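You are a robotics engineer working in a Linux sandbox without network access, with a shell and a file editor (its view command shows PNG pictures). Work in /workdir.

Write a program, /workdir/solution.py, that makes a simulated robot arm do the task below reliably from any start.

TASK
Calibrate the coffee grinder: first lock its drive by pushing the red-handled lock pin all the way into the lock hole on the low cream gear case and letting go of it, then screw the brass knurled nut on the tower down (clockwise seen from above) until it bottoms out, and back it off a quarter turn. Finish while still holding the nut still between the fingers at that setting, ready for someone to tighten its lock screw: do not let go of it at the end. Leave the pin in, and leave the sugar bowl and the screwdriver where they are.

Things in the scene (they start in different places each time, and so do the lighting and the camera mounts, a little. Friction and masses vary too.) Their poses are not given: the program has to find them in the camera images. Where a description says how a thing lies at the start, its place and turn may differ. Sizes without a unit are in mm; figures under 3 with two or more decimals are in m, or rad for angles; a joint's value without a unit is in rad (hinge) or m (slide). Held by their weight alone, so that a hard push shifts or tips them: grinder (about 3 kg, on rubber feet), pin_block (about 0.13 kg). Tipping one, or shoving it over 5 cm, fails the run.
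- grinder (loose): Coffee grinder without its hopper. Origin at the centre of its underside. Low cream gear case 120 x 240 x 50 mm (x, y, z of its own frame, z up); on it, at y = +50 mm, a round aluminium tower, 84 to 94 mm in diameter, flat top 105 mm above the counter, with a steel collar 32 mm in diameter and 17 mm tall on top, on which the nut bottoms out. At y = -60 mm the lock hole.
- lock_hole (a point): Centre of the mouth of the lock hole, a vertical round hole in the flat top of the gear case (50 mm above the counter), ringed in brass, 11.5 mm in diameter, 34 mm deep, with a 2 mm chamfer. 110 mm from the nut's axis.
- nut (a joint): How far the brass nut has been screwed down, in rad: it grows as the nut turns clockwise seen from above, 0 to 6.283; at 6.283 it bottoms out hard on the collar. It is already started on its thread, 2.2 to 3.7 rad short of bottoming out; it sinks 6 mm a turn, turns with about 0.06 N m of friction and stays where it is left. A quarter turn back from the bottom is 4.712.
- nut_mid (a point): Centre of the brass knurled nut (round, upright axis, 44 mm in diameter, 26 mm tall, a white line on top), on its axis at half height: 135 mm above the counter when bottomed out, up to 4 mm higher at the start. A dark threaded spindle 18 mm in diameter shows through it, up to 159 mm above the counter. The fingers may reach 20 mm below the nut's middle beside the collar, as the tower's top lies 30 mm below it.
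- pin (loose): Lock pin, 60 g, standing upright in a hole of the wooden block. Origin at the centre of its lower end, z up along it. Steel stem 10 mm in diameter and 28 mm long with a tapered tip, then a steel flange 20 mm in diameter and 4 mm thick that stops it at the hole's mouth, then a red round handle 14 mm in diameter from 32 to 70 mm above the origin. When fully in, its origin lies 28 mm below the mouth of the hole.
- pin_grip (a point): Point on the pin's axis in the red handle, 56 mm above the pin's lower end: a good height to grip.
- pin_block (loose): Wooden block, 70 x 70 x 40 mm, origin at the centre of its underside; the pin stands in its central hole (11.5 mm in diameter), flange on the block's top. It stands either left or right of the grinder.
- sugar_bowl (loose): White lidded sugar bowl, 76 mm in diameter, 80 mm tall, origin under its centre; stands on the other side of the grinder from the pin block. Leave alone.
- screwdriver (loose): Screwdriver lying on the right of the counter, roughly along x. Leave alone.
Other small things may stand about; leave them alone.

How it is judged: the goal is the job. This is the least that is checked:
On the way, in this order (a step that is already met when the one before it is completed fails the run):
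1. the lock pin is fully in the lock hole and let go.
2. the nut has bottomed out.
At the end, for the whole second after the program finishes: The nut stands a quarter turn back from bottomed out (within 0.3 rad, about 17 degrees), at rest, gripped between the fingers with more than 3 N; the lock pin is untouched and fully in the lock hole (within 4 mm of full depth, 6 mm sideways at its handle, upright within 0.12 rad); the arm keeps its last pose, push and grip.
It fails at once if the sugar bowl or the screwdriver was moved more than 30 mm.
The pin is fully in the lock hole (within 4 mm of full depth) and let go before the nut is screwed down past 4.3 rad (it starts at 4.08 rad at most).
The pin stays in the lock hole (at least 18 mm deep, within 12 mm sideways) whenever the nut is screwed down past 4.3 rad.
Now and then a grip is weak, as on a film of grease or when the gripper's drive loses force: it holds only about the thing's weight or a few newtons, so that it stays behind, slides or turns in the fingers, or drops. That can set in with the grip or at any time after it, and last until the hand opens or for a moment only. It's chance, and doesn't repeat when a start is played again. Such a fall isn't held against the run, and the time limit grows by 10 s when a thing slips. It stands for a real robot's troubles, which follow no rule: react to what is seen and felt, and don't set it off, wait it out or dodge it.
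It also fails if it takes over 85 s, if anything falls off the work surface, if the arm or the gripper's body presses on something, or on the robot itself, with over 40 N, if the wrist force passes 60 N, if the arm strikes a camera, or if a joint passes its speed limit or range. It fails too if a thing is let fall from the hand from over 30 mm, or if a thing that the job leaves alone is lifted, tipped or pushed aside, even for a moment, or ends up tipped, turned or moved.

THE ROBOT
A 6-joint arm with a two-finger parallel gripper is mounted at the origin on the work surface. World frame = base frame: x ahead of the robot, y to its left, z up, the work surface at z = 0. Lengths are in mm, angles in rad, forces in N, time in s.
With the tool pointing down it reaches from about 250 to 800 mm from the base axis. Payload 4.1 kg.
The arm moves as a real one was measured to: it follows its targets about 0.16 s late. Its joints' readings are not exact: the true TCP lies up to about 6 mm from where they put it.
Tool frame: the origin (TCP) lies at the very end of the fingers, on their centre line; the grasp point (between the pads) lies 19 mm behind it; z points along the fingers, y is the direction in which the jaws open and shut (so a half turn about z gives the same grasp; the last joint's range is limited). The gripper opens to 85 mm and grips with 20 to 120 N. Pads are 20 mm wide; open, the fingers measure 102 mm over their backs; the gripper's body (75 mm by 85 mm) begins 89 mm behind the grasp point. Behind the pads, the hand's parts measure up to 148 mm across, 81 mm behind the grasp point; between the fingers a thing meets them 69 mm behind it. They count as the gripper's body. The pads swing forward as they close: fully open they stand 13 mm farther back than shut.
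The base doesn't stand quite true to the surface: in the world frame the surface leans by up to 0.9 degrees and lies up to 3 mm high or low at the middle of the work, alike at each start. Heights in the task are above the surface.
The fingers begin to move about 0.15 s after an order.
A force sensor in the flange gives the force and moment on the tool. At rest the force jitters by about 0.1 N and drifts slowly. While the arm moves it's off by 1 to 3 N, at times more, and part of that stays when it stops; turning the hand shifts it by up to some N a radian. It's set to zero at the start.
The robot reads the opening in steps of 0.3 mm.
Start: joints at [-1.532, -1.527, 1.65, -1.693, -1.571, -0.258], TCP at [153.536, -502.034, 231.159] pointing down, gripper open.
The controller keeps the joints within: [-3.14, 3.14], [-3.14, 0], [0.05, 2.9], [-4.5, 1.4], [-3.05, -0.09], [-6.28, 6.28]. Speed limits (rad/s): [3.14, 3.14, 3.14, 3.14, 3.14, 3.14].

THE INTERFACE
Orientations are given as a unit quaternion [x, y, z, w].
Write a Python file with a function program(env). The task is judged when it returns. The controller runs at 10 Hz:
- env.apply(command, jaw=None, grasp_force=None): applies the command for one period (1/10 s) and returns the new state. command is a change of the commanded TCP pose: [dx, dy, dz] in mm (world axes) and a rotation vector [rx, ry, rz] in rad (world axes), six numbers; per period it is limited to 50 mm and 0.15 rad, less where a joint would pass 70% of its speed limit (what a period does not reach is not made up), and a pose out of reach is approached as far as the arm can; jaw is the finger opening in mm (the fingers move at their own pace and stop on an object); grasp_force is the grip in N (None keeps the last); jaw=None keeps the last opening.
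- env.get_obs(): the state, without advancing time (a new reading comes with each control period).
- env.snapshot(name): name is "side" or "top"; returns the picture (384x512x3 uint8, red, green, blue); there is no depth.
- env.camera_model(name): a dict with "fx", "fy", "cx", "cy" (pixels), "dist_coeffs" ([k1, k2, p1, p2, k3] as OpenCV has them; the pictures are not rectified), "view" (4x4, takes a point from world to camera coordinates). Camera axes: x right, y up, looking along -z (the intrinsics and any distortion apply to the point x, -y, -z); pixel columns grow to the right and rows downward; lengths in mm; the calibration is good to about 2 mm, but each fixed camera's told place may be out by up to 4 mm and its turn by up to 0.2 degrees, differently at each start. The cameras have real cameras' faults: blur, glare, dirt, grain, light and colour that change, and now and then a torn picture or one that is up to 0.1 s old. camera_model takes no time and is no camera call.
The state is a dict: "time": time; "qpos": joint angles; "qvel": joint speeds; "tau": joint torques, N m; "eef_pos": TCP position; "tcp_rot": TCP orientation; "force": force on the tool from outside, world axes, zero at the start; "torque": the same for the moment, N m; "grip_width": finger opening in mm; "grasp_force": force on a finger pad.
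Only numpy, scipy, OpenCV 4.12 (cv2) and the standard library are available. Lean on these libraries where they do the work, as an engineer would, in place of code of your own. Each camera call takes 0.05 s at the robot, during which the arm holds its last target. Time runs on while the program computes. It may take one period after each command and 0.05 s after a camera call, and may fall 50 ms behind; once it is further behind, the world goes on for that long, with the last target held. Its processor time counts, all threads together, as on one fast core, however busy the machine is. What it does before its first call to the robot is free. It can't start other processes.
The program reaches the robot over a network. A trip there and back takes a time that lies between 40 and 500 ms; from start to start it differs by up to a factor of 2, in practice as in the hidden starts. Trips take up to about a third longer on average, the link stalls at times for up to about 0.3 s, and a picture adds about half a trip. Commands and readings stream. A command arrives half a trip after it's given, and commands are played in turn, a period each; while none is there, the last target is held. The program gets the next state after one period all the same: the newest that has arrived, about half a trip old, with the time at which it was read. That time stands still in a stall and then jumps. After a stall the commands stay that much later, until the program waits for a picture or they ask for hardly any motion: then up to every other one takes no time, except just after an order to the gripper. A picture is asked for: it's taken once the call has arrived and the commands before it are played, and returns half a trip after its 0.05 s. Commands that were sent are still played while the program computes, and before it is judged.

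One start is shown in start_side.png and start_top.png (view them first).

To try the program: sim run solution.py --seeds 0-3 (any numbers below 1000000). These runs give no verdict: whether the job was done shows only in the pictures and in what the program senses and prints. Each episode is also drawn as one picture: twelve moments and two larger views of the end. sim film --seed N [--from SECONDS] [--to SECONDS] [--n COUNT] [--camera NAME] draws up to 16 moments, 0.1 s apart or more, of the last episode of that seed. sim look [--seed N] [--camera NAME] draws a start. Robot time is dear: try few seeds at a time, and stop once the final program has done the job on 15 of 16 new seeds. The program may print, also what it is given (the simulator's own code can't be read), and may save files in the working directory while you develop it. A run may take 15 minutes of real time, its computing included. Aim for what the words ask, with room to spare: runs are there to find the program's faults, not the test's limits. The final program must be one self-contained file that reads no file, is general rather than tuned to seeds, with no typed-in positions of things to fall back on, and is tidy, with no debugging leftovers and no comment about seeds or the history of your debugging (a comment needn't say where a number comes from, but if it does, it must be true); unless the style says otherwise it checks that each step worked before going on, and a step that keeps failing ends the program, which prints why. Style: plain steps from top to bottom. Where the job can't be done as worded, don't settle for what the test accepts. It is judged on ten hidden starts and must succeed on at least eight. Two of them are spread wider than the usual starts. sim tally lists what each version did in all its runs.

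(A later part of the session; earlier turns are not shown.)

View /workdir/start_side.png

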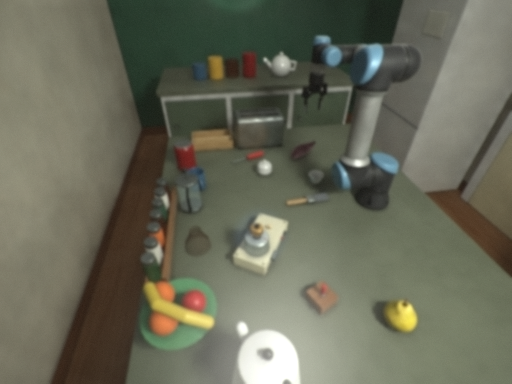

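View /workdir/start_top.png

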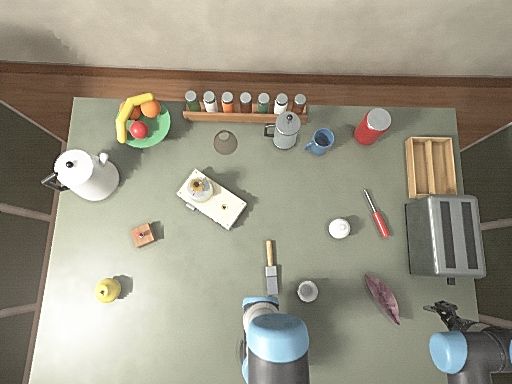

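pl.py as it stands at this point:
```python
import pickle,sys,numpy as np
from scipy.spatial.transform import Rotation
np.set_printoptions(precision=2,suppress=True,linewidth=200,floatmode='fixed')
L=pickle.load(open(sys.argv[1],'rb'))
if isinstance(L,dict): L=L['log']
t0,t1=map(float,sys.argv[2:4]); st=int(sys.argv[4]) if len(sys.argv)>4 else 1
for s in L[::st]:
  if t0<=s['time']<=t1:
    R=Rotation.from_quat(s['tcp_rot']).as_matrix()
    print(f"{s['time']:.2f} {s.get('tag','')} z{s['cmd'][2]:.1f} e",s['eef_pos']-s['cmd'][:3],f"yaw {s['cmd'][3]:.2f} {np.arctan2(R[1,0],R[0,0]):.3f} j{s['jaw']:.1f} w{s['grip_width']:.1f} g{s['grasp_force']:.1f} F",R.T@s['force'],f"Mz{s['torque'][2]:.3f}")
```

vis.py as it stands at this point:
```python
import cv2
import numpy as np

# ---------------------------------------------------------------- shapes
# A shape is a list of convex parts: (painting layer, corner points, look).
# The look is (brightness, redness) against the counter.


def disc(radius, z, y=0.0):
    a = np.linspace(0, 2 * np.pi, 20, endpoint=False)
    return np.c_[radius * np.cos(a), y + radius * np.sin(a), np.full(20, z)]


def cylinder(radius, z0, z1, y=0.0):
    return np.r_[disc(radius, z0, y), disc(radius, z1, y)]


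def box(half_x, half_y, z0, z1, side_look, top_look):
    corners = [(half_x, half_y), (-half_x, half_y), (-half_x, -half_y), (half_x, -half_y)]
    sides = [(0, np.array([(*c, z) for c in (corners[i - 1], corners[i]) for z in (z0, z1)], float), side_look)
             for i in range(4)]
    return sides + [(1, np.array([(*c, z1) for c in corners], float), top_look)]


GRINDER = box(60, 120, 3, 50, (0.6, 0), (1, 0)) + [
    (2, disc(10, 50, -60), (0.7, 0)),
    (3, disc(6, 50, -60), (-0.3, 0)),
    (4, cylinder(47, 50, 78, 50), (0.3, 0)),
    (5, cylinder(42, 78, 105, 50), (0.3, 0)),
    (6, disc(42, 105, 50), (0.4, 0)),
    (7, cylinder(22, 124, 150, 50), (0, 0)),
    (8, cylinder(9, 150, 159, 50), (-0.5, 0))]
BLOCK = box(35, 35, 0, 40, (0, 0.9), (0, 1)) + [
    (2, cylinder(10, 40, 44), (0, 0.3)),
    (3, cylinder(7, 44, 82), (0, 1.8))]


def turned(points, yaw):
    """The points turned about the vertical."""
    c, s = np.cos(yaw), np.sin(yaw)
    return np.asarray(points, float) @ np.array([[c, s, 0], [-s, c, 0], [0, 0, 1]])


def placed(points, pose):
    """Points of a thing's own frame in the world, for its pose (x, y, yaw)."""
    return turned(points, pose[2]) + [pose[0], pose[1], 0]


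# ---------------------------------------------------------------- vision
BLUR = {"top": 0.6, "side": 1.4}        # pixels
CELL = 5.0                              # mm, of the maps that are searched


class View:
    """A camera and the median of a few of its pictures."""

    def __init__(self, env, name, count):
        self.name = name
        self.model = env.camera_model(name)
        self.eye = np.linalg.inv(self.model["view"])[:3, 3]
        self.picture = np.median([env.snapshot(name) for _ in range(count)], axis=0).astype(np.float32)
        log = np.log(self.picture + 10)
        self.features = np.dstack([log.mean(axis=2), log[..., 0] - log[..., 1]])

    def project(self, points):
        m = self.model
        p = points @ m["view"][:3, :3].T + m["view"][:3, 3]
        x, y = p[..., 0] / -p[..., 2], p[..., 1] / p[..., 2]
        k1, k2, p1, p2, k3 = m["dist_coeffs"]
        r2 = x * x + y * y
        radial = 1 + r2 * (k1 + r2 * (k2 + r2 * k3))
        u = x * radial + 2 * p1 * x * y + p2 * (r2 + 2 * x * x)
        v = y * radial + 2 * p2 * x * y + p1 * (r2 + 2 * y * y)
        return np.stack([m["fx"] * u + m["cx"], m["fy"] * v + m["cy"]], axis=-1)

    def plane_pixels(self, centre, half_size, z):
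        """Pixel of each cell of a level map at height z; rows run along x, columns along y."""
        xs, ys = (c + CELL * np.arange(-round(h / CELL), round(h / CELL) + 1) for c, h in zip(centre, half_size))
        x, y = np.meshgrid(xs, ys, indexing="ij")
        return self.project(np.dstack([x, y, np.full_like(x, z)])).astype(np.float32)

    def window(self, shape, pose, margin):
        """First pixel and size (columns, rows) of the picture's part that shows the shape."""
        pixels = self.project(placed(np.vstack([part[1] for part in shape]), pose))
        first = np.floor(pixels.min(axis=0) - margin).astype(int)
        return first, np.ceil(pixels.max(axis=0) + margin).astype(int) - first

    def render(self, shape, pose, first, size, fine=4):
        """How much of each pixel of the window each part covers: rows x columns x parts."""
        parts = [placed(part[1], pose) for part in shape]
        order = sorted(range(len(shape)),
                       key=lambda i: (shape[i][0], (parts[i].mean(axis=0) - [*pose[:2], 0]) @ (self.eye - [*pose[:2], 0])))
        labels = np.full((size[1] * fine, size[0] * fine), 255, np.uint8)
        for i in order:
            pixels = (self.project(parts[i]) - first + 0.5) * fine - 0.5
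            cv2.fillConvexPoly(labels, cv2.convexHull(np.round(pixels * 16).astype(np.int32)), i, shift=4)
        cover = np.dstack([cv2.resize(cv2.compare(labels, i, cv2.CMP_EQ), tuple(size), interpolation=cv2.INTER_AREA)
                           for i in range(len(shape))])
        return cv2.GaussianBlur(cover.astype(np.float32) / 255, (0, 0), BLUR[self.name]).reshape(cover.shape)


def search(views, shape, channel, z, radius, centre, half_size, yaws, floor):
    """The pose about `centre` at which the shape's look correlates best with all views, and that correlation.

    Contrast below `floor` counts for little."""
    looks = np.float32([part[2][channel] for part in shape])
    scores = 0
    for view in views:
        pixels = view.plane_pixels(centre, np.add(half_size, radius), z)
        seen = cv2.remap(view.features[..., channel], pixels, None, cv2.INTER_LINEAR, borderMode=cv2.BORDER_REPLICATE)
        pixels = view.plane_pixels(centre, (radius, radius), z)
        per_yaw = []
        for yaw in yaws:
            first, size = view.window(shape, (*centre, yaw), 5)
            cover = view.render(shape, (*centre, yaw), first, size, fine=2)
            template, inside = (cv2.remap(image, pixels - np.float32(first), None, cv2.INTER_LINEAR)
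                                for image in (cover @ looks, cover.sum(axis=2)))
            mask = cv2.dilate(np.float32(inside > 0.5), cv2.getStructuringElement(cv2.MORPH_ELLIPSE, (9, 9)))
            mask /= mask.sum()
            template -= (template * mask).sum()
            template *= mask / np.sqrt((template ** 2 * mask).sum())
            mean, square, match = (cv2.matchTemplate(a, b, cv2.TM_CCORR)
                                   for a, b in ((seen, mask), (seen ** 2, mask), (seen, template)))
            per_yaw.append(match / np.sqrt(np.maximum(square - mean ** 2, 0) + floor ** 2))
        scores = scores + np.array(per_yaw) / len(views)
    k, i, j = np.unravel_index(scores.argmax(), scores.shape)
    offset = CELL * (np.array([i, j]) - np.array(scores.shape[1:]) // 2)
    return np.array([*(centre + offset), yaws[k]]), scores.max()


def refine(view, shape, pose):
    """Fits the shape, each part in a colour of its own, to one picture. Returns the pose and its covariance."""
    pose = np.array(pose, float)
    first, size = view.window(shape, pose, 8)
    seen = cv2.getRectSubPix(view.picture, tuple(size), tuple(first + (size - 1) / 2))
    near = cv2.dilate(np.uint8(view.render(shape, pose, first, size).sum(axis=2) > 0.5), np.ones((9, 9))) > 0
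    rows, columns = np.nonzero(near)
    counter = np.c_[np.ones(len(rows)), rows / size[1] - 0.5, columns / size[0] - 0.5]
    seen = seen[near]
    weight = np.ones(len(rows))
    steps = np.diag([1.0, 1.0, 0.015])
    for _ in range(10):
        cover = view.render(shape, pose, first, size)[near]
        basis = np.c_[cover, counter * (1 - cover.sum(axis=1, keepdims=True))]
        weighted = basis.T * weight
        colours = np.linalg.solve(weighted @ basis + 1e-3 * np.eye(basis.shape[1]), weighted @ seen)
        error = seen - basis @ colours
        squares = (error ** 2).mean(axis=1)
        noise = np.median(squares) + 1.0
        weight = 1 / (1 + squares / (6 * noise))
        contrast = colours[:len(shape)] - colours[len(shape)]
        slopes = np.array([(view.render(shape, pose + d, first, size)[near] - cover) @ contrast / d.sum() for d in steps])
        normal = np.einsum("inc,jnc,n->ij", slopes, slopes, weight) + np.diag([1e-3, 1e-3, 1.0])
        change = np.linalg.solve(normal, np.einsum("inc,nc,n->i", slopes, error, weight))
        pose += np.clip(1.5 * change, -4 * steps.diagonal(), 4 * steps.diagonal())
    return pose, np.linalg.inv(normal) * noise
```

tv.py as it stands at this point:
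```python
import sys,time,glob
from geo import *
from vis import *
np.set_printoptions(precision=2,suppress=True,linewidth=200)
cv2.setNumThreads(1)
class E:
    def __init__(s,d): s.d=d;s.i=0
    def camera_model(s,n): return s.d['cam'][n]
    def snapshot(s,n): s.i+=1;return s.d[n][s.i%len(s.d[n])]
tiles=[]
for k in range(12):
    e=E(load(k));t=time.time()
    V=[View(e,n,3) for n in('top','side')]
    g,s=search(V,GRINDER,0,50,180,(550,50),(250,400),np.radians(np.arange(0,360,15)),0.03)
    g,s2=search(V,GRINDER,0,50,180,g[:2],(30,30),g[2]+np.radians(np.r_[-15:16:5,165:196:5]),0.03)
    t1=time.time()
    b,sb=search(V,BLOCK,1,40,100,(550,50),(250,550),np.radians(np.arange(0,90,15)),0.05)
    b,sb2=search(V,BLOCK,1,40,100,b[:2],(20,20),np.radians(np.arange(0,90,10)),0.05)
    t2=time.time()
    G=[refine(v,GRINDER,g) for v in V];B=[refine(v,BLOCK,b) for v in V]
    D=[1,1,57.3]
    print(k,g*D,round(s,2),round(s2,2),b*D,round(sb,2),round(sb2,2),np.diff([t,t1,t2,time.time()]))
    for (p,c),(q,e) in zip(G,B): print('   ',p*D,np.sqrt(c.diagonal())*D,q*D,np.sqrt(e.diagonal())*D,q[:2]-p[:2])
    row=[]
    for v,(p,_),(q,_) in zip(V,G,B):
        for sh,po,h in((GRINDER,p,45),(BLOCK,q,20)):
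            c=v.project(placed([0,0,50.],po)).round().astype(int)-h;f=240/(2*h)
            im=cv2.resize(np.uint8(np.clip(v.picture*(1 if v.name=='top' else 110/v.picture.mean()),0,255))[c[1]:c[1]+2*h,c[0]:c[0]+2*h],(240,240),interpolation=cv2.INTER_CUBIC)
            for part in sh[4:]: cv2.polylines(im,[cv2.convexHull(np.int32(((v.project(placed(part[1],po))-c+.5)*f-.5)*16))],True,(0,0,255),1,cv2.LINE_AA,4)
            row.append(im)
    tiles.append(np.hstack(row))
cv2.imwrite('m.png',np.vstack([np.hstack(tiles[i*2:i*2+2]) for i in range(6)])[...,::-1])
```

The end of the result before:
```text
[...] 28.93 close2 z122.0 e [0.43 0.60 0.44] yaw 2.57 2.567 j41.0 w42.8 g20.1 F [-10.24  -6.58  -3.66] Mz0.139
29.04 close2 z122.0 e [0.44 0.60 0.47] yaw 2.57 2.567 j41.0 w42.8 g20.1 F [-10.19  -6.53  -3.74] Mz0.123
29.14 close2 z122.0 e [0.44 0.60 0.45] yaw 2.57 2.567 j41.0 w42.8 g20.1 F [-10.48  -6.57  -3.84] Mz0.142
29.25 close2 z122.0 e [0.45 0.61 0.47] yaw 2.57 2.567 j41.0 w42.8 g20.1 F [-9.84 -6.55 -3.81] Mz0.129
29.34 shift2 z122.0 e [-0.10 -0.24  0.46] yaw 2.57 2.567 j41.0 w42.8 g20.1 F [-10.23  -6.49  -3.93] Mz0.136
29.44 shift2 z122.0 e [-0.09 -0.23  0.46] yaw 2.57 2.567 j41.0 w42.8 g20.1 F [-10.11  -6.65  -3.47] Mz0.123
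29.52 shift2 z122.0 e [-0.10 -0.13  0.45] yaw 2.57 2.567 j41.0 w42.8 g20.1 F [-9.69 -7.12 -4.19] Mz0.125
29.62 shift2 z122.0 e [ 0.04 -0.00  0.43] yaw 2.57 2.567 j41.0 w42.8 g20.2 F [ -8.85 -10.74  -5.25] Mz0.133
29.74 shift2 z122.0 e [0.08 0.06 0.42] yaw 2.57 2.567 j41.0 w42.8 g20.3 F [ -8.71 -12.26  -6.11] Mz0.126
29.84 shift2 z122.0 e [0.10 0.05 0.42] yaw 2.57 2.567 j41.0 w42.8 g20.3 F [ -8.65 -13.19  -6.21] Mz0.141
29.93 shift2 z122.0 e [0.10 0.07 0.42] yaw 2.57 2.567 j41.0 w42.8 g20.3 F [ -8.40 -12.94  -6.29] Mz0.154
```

```bash
cd /workdir; python3 pl.py log.pkl 36 41; python3 pl.py log.pkl 0 6 3
```

View /workdir/pics/film_13_0.png

```text
36.04 ztouch z63.6 e [0.00 0.00 0.40] yaw 2.57 2.567 j0.0 w0.0 g0.0 F [-10.86 -12.79  -0.17] Mz0.131
36.14 ztouch z63.2 e [-0.01  0.00  0.79] yaw 2.57 2.567 j0.0 w0.0 g0.0 F [-10.98 -12.66   0.04] Mz0.134
36.25 ztouch z62.8 e [0.01 0.01 1.09] yaw 2.57 2.567 j0.0 w0.0 g0.0 F [-11.05 -12.67  -0.20] Mz0.141
36.33 ztouch z62.4 e [ 0.02 -0.00  1.27] yaw 2.57 2.567 j0.0 w0.0 g0.0 F [-10.86 -12.67  -0.02] Mz0.146
36.44 ztouch z62.0 e [ 0.02 -0.02  1.29] yaw 2.57 2.567 j0.0 w0.0 g0.0 F [-10.65 -12.74   0.13] Mz0.139
36.53 ztouch z61.6 e [ 0.01 -0.01  1.33] yaw 2.57 2.567 j0.0 w0.0 g0.0 F [-11.31 -12.34   0.19] Mz0.160
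36.65 ztouch z61.2 e [0.01 0.01 1.26] yaw 2.57 2.567 j0.0 w0.0 g0.0 F [-10.57 -12.73   0.28] Mz0.143
36.75 ztouch z60.8 e [0.00 0.01 1.24] yaw 2.57 2.567 j0.0 w0.0 g0.0 F [-10.47 -12.90   0.12] Mz0.134
36.84 ztouch z60.4 e [-0.00  0.01  1.27] yaw 2.57 2.567 j0.0 w0.0 g0.0 F [-10.85 -12.75  -0.17] Mz0.128
36.94 ztouch z60.0 e [-0.01  0.01  1.27] yaw 2.57 2.567 j0.0 w0.0 g0.0 F [-11.09 -12.06  -0.19] Mz0.132
37.02 ztouch z59.6 e [ 0.00 -0.00  1.35] yaw 2.57 2.567 j0.0 w0.0 g0.0 F [-10.99 -12.10   0.13] Mz0.142
37.15 ztouch z59.2 e [0.01 0.01 1.24] yaw 2.57 2.567 j0.0 w0.0 g0.0 F [-10.95 -12.61  -0.39] Mz0.150
37.24 ztouch z58.8 e [0.01 0.01 1.29] yaw 2.57 2.567 j0.0 w0.0 g0.0 F [-10.99 -12.83  -0.12] Mz0.126
37.35 ztouch z58.4 e [0.00 0.01 1.24] yaw 2.57 2.567 j0.0 w0.0 g0.0 F [-11.06 -12.77  -0.21] Mz0.124
37.44 ztouch z58.0 e [-0.01  0.01  1.28] yaw 2.57 2.567 j0.0 w0.0 g0.0 F [-11.41 -12.74  -0.16] Mz0.133
37.54 ztouch z57.6 e [-0.01  0.00  1.27] yaw 2.57 2.567 j0.0 w0.0 g0.0 F [-11.71 -12.81  -0.07] Mz0.137
37.63 ztouch z57.2 e [ 0.01 -0.01  1.32] yaw 2.57 2.567 j0.0 w0.0 g0.0 F [-11.76 -12.85  -0.08] Mz0.130
37.73 ztouch z56.8 e [-0.01  0.01  1.31] yaw 2.57 2.567 j0.0 w0.0 g0.0 F [-11.20 -12.89  -0.47] Mz0.160
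37.83 ztouch z56.4 e [ 0.00 -0.00  1.30] yaw 2.57 2.567 j0.0 w0.0 g0.0 F [-11.25 -12.63  -0.40] Mz0.141
37.92 ztouch z56.0 e [-0.01  0.01  1.36] yaw 2.57 2.567 j0.0 w0.0 g0.0 F [-11.03 -12.87  -0.46] Mz0.128
38.04 ztouch z55.6 e [0.01 0.01 1.28] yaw 2.57 2.567 j0.0 w0.0 g0.0 F [-10.81 -12.52  -0.36] Mz0.145
38.15 ztouch z55.2 e [ 0.01 -0.02  1.25] yaw 2.57 2.567 j0.0 w0.0 g0.0 F [-11.22 -12.85  -0.07] Mz0.143
38.23 ztouch z54.8 e [-0.01  0.01  1.30] yaw 2.57 2.567 j0.0 w0.0 g0.0 F [-11.66 -12.95  -0.22] Mz0.147
38.34 ztouch z54.4 e [ 0.07 -0.02  1.52] yaw 2.57 2.567 j0.0 w0.0 g5.0 F [ -7.55 -13.82 -10.24] Mz0.129
38.43 ztouch z54.4 e [ 0.10 -0.04  1.42] yaw 2.57 2.567 j0.0 w0.0 g8.6 F [ -4.22 -14.84 -17.70] Mz0.129
38.52 ztouch z54.4 e [ 0.15 -0.04  1.33] yaw 2.57 2.567 j0.0 w0.0 g11.9 F [ -0.82 -15.60 -24.05] Mz0.132
38.64 ztouch z54.4 e [ 0.22 -0.05  1.26] yaw 2.57 2.567 j0.0 w0.0 g15.2 F [  2.44 -16.27 -30.49] Mz0.125
38.75 ztouch z54.4 e [ 0.21 -0.05  1.23] yaw 2.57 2.567 j0.0 w0.0 g15.8 F [  3.09 -16.36 -31.57] Mz0.126
38.81 ztouch z54.4 e [ 0.21 -0.05  1.23] yaw 2.57 2.567 j0.0 w0.0 g15.9 F [  3.33 -16.58 -31.95] Mz0.116
38.94 ztouch z54.4 e [ 0.22 -0.06  1.23] yaw 2.57 2.567 j0.0 w0.0 g16.0 F [  3.15 -16.26 -31.84] Mz0.134
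39.05 ztouch z59.1 e [ 0.23 -0.06 -3.44] yaw 2.57 2.567 j0.0 w0.0 g16.0 F [  3.17 -16.53 -32.43] Mz0.125
39.12 ztouch z69.4 e [  0.22  -0.05 -13.77] yaw 2.57 2.567 j0.0 w0.0 g16.0 F [  3.28 -16.62 -32.12] Mz0.128
39.25 ztouch z79.7 e [  0.02   0.02 -23.49] yaw 2.57 2.567 j0.0 w0.0 g0.0 F [-11.16 -12.62   0.77] Mz0.128
39.35 ztouch z84.4 e [ -0.12   0.05 -23.88] yaw 2.57 2.567 j0.0 w0.0 g0.0 F [ -9.96 -12.03   0.90] Mz0.145
1.25  z238.4 e [-0.00  0.01 -7.30] yaw -1.27 -1.274 j85.0 w85.4 g0.0 F [0.00 0.04 0.14] Mz-0.001
1.52  z293.9 e [ -0.00   0.07 -49.56] yaw -1.27 -1.274 j85.0 w85.4 g0.0 F [-0.80  0.58  0.70] Mz0.001
1.82  z300.7 e [-4.43 -6.79 -8.93] yaw -1.27 -1.274 j85.0 w85.4 g0.0 F [-0.02 -0.15 -0.86] Mz-0.000
2.13  z298.5 e [-19.83 -28.40   1.73] yaw -1.23 -1.263 j85.0 w85.4 g0.0 F [-0.24  0.97  0.34] Mz0.008
2.45  z294.7 e [-31.41 -45.34   3.28] yaw -1.16 -1.220 j85.0 w85.4 g0.0 F [-1.12  0.90  0.56] Mz0.009
2.75  z289.9 e [-40.29 -58.65   4.34] yaw -1.08 -1.155 j85.0 w85.4 g0.0 F [-1.27  0.48  1.38] Mz0.012
3.05  z284.4 e [-45.71 -67.05   4.93] yaw -0.99 -1.071 j85.0 w85.4 g0.0 F [ 0.26  2.37 -0.80] Mz0.020
3.34  z278.7 e [-49.40 -72.77   5.25] yaw -0.89 -0.980 j85.0 w85.4 g0.0 F [-0.47  3.15  0.91] Mz0.017
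3.64  z273.0 e [-48.36 -71.39   5.15] yaw -0.80 -0.882 j85.0 w85.4 g0.0 F [-2.99  4.00  2.40] Mz0.019
3.94  z267.9 e [-45.91 -67.42   4.94] yaw -0.71 -0.791 j85.0 w85.4 g0.0 F [-4.11  3.46  1.84] Mz0.014
4.24  z263.8 e [-38.29 -56.24   4.21] yaw -0.64 -0.707 j85.0 w85.4 g0.0 F [-2.78  4.13 -0.78] Mz0.032
4.55  z261.0 e [-25.10 -36.77   2.79] yaw -0.59 -0.636 j85.0 w85.4 g0.0 F [-4.26  2.15  1.27] Mz0.027
4.84  z260.0 e [ -9.93 -14.50   1.08] yaw -0.57 -0.592 j85.0 w85.4 g0.0 F [-4.56  4.02  0.15] Mz0.036
5.15  z216.3 e [-0.44 -0.79 40.68] yaw -0.57 -0.576 j85.0 w85.4 g0.0 F [-5.67  5.30 -0.12] Mz0.031
5.44  z143.6 e [ 0.65 -0.07 67.81] yaw -0.57 -0.575 j85.0 w85.4 g0.0 F [-4.98  4.58 -0.91] Mz0.019
5.75  z122.0 e [ 0.28 -0.04 20.27] yaw -0.57 -0.575 j85.0 w85.4 g0.0 F [-4.24  4.41  0.50] Mz0.045
```

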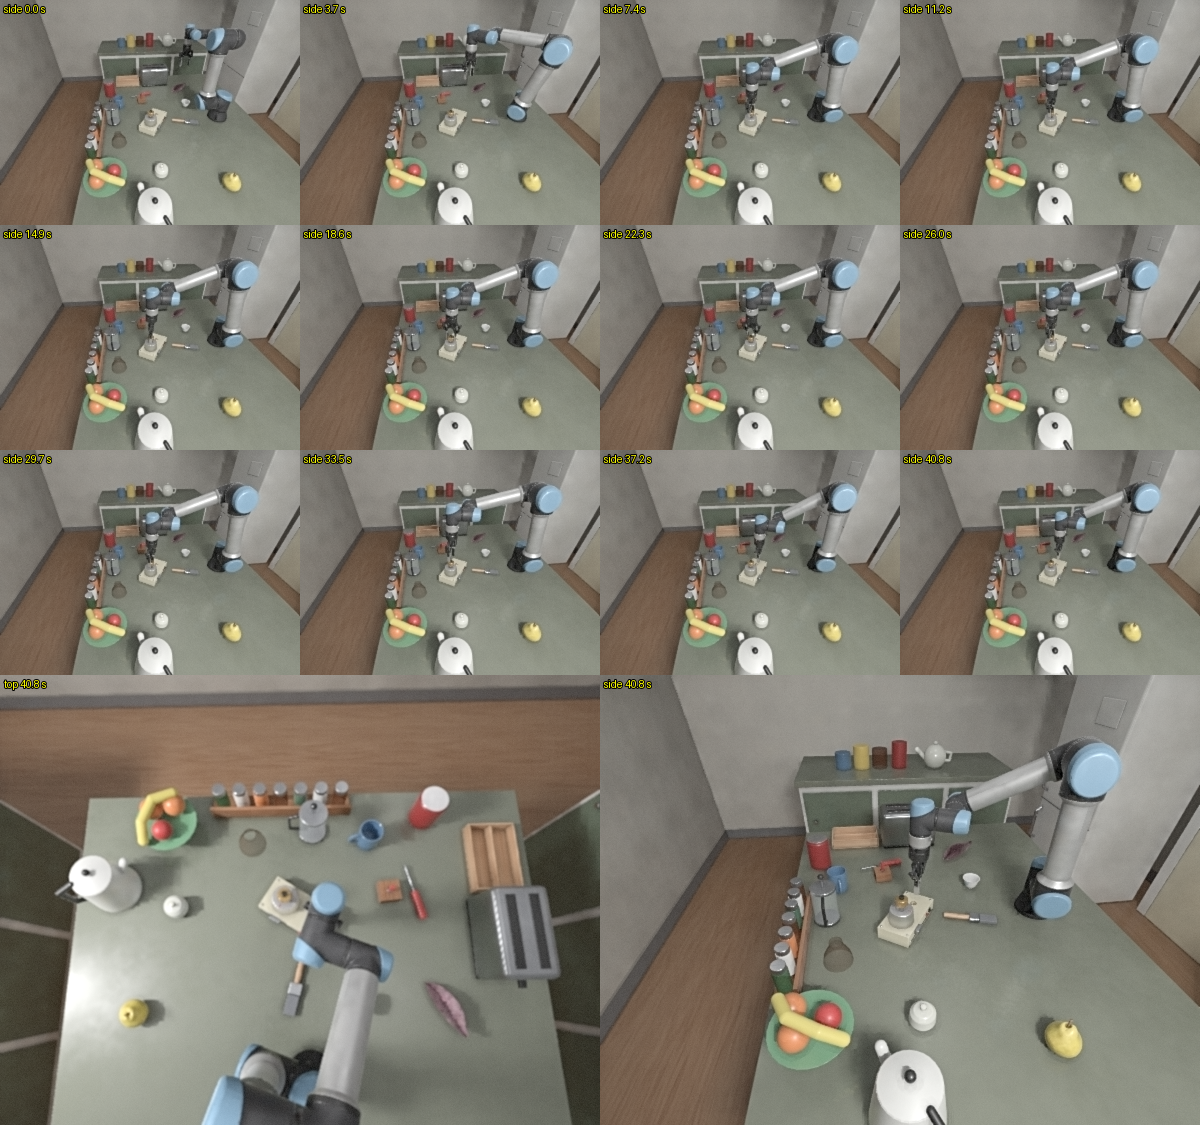

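```bash
cd /workdir; python3 - <<'E'
s=open('vis.py').read()
s=s.replace("# The look is (brightness, redness) against the counter.","# The look is (brightness, red over green, green over blue) against the counter.")
a=s.index("GRINDER = ");b=s.index("def turned")
s=s[:a]+'''GRINDER = box(60, 120, 3, 50, (0.6, 0, 0), (1, 0, 0)) + [
    (2, disc(10, 50, -60), (0.7, 0, 0)),            # brass ring
    (3, disc(6, 50, -60), (-0.3, 0, 0)),            # lock hole
    (4, cylinder(47, 50, 78, 50), (0.3, 0, 0)),     # tower
    (5, cylinder(42, 78, 105, 50), (0.3, 0, 0)),
    (6, disc(42, 105, 50), (0.4, 0, 0)),
    (7, cylinder(22, 124, 150, 50), (0, 0, 0)),     # nut
    (8, cylinder(9, 150, 159, 50), (-0.5, 0, 0))]   # spindle
BLOCK = box(35, 35, 0, 40, (0, 0.9, 1), (0, 1, 1)) + [
    (2, cylinder(10, 40, 44), (0, 0.3, 0.3)),       # the pin's flange
    (3, cylinder(7, 44, 82), (0, 1.8, 0))]          # the pin's handle


'''+s[b:]
s=s.replace("log[..., 0] - log[..., 1]])","log[..., 0] - log[..., 1], log[..., 1] - log[..., 2]])")
a=s.index("def search");b=s.index("def refine")
s=s[:a]+'''def correlate(view, shape, channels, centre, half_size, yaws):
    """How well the shape's look matches the view at each yaw and each map cell about `centre`, -1 to 1."""
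    points = np.vstack([part[1] for part in shape])
    radius, z = np.hypot(*points[:, :2].T).max() + 50, shape[4][1][0, 2]
    looks = np.float32([part[2] for part in shape])
    seen = cv2.remap(view.features, view.plane_pixels(centre, np.add(half_size, radius), z), None,
                     cv2.INTER_LINEAR, borderMode=cv2.BORDER_REPLICATE)
    pixels = view.plane_pixels(centre, (radius, radius), z)
    rim = cv2.getStructuringElement(cv2.MORPH_ELLIPSE, (9, 9))
    scores = []
    for yaw in yaws:
        first, size = view.window(shape, (*centre, yaw), 5)
        cover = view.render(shape, (*centre, yaw), first, size, fine=2)
        look, inside = (cv2.remap(image, pixels - np.float32(first), None, cv2.INTER_LINEAR)
                        for image in (cover @ looks, cover.sum(axis=2)))
        mask = cv2.dilate(np.float32(inside > 0.5), rim)
        mask /= mask.sum()
        score = 0
        for c in channels:
            template = look[..., c] - (look[..., c] * mask).sum()
            template *= mask / np.sqrt((template ** 2 * mask).sum())
            mean, square, match = (cv2.matchTemplate(a, b, cv2.TM_CCORR) for a, b in
                                   ((seen[..., c], mask), (seen[..., c] ** 2, mask), (seen[..., c], template)))
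            score += match / np.sqrt(np.maximum(square - mean ** 2, 0) + FAINT ** 2)
        scores.append(score / len(channels))
    return np.array(scores)


def search(views, shape, channels, centre, half_size, degrees):
    """The pose about `centre` that suits all views best, and its score in each view."""
    yaws = np.radians(degrees)
    scores = np.array([correlate(view, shape, channels, centre, half_size, yaws) for view in views])
    k, i, j = np.unravel_index(scores.sum(axis=0).argmax(), scores.shape[1:])
    offset = CELL * (np.array([i, j]) - np.array(scores.shape[2:]) // 2)
    return np.array([*(centre + offset), yaws[k]]), scores[:, k, i, j]


'''+s[b:]
s=s.replace("that are searched\n","that are searched\nFAINT = 0.03                            # contrast (of the logarithm) below this counts for little\n")
open('vis.py','w').write(s)
t=open('tv.py').read()
t=t.replace("GRINDER,0,50,180,(550,50),(250,400),np.radians(np.arange(0,360,15)),0.03","GRINDER,[0],(550,50),(250,400),np.arange(0,360,15)")
t=t.replace("GRINDER,0,50,180,g[:2],(30,30),g[2]+np.radians(np.r_[-15:16:5,165:196:5]),0.03","GRINDER,[0],g[:2],(30,30),np.degrees(g[2])+np.r_[-15:16:3,165:196:5]")
t=t.replace("BLOCK,1,40,100,(550,50),(250,550),np.radians(np.arange(0,90,15)),0.05","BLOCK,[1,2],(550,50),(250,550),np.arange(0,90,15)")
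t=t.replace("BLOCK,1,40,100,b[:2],(20,20),np.radians(np.arange(0,90,10)),0.05","BLOCK,[1,2],b[:2],(20,20),np.arange(0,90,10)")
t=t.replace("round(s,2),round(s2,2)","s,s2").replace("round(sb,2),round(sb2,2)","sb,sb2")
open('tv.py','w').write(t)
E
python3 tv.py; sed -i 's/for _ in range(10):/for _ in range(30):/' vis.py; python3 tv.py | grep '^  '|cut -c1-28,46-75;  sed -i 's/for _ in range(30):/for _ in range(10):/' vis.py
```

```text
0 [530.    30.   327.02] [0.68 0.89] [0.73 0.89] [ 590. -285.    0.] [0.85 0.69] [0.89 0.76] [0.91 0.24 1.07]
    [527.63  28.11 326.34] [0.04 0.04 0.03] [ 590.15 -287.09    5.36] [0.05 0.12 0.1 ] [  62.52 -315.2 ]
    [525.17  25.99 328.29] [0.06 0.07 0.05] [ 586.53 -284.98    2.28] [0.12 0.31 0.11] [  61.36 -310.97]
1 [635. 145.  33.] [0.56 0.77] [0.57 0.75] [545.   430.    80.01] [0.76 0.79] [0.85 0.85] [0.66 0.16 0.61]
    [631.18 144.12  30.41] [0.03 0.03 0.02] [543.35 431.73  79.41] [0.06 0.07 0.1 ] [-87.83 287.61]
    [631.23 137.6   30.5 ] [0.03 0.05 0.03] [545.53 426.44  81.38] [0.08 0.05 0.09] [-85.7  288.84]
2 [540.   -10.   333.02] [0.69 0.89] [0.71 0.9 ] [520.   435.    70.01] [0.67 0.86] [0.77 0.94] [0.54 0.18 0.61]
    [535.84 -11.31 331.11] [0.05 0.06 0.04] [518.03 436.16  68.65] [0.11 0.08 0.18] [-17.81 447.47]
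    [539.85  -6.94 332.26] [0.04 0.03 0.03] [521.04 441.5   68.96] [0.09 0.11 0.26] [-18.8  448.44]
3 [590.  30.   6.] [0.52 0.77] [0.68 0.81] [ 590. -220.   30.] [0.82 0.85] [0.85 0.93] [0.56 0.18 0.55]
    [586.26  28.33   5.6 ] [0.04 0.07 0.04] [ 590.72 -222.13   33.09] [0.12 0.16 0.06] [   4.46 -250.46]
    [586.58  27.97   5.51] [0.03 0.04 0.02] [ 593.04 -213.64   30.26] [0.16 0.27 0.48] [   6.46 -241.6 ]
4 [585.    50.   330.02] [0.68 0.87] [0.67 0.88] [ 550. -165.   30.] [0.78 0.79] [0.81 0.78] [0.78 0.24 0.86]
    [579.27  46.51 330.13] [0.04 0.05 0.04] [ 547.81 -163.92   22.14] [0.11 0.13 0.17] [ -31.46 -210.44]
    [586.17  50.72 331.49] [0.04 0.05 0.03] [ 555.54 -157.74   17.36] [0.17 0.3  0.38] [ -30.63 -208.45]
5 [540.   190.   345.03] [0.51 0.53] [0.54 0.6 ] [ 495. -190.   50.] [0.84 0.89] [0.87 0.93] [0.79 0.23 0.7 ]
    [539.28 190.43 345.38] [0.03 0.03 0.03] [ 492.73 -190.61   49.  ] [0.08 0.09 0.07] [ -46.55 -381.05]
    [540.75 192.6  346.  ] [0.08 0.1  0.07] [ 495.84 -187.39   49.06] [0.12 0.11 0.19] [ -44.91 -379.99]
6 [640.   140.   351.03] [0.64 0.62] [0.76 0.83] [425. 445.  10.] [0.67 0.74] [0.78 0.88] [0.9  0.29 1.03]
    [640.74 138.84 351.38] [0.04 0.04 0.03] [423.07 443.15   3.82] [0.1  0.07 0.12] [-217.67  304.32]
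    [643.89 143.3  351.07] [0.04 0.05 0.02] [429.08 444.14   7.46] [0.06 0.12 0.13] [-214.8   300.83]
7 [620.    30.   342.03] [0.67 0.66] [0.73 0.84] [500. 450.  40.] [0.66 0.79] [0.74 0.88] [0.94 0.26 0.59]
    [617.92  28.37 340.77] [0.05 0.05 0.04] [499.02 451.17  34.14] [0.07 0.08 0.15] [-118.9  422.8]
    [624.22  30.22 341.36] [0.06 0.07 0.04] [501.03 456.2   33.06] [0.05 0.07 0.1 ] [-123.18  425.98]
8 [505. 135.  21.] [0.45 0.74] [0.62 0.7 ] [ 560. -145.   50.] [0.86 0.91] [0.87 0.92] [0.54 0.17 0.67]
    [503.06 136.3   19.67] [0.04 0.06 0.03] [ 562.96 -145.84   55.85] [0.17 0.19 0.3 ] [  59.91 -282.15]
    [503.86 133.26  19.69] [0.04 0.05 0.02] [ 562.68 -144.7    44.85] [0.21 0.24 0.52] [  58.83 -277.97]
9 [655.  20.  21.] [0.48 0.86] [0.49 0.91] [565. 285.  60.] [0.58 0.89] [0.6  0.93] [0.53 0.18 0.74]
    [658.4   11.93  19.77] [0.05 0.05 0.04] [567.4  281.54  60.92] [0.06 0.05 0.1 ] [-91.01 269.61]
    [653.2   20.58  18.46] [0.04 0.04 0.03] [565.98 291.11  62.57] [0.08 0.13 0.15] [-87.22 270.53]
10 [585.    30.   336.02] [0.61 0.78] [0.72 0.85] [ 545.   -275.     70.01] [0.82 0.7 ] [0.83 0.79] [0.62 0.19 0.6 ]
    [584.16  29.28 334.67] [0.04 0.05 0.03] [ 540.85 -277.85   67.6 ] [0.1  0.12 0.17] [ -43.31 -307.13]
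    [587.13  34.37 336.31] [0.04 0.05 0.03] [ 544.21 -260.72   65.67] [0.22 0.48 0.73] [ -42.92 -295.09]
11 [505.   175.   324.02] [0.17 0.88] [0.28 0.88] [ 460. -365.   30.] [0.52 0.72] [0.58 0.77] [0.8  0.24 0.69]
    [499.95 171.33 326.41] [0.06 0.05 0.05] [ 455.24 -367.5    21.4 ] [0.12 0.13 0.3 ] [ -44.71 -538.83]
    [508.65 173.61 326.88] [0.04 0.05 0.03] [ 465.39 -360.37   15.09] [0.14 0.23 0.26] [ -43.26 -533.97]
    [526.86  28.5  326.05] [ 590.17 -287.15    5.36] [0.05
    [525.08  27.38 328.15] [ 586.83 -285.22    5.5 ] [0.13
    [630.89 144.02  30.34] [543.39 431.68  79.22] [0.05 0.
    [631.32 137.84  30.87] [545.89 426.56  81.86] [0.08 0.
    [535.8  -11.42 331.26] [518.12 436.02  67.31] [0.11 0.
    [539.85  -6.68 332.21] [520.82 441.33  67.98] [0.09 0.
    [586.23  28.34   5.61] [ 590.55 -221.55   33.97] [0.13
    [586.55  27.97   5.49] [ 592.2  -213.64   28.5 ] [0.15
    [578.95  45.81 330.32] [ 547.6  -164.14   21.85] [0.08
    [586.29  50.68 331.54] [ 556.54 -156.93   15.64] [0.14
    [539.23 190.49 345.36] [ 492.68 -190.73   48.62] [0.07
    [540.45 191.2  345.87] [ 497.96 -184.74   50.92] [0.09
    [640.63 137.36 351.39] [423.03 442.97   3.32] [0.1  0.
    [644.26 144.66 351.28] [428.8  444.18   6.5 ] [0.05 0.
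    [617.8   28.3  340.61] [499.03 451.41  34.65] [0.07 0.
    [624.58  30.35 341.48] [501.03 456.33  33.4 ] [0.05 0.
    [503.1  136.24  19.68] [ 562.69 -146.16   56.73] [0.18
    [504.05 133.71  19.79] [ 562.63 -144.57   44.27] [0.2 
    [658.37  11.8   19.51] [566.99 281.46  60.43] [0.06 0.
    [653.4   20.65  18.6 ] [565.7  290.87  62.05] [0.08 0.
    [583.99  29.18 334.93] [ 541.03 -277.82   68.42] [0.1 
    [587.43  34.39 336.53] [ 543.56 -260.34   69.04] [0.24
    [498.82 171.12 327.43] [ 455.4  -367.6    18.02] [0.12
    [508.64 173.72 326.87] [ 465.79 -360.14   17.46] [0.15
```

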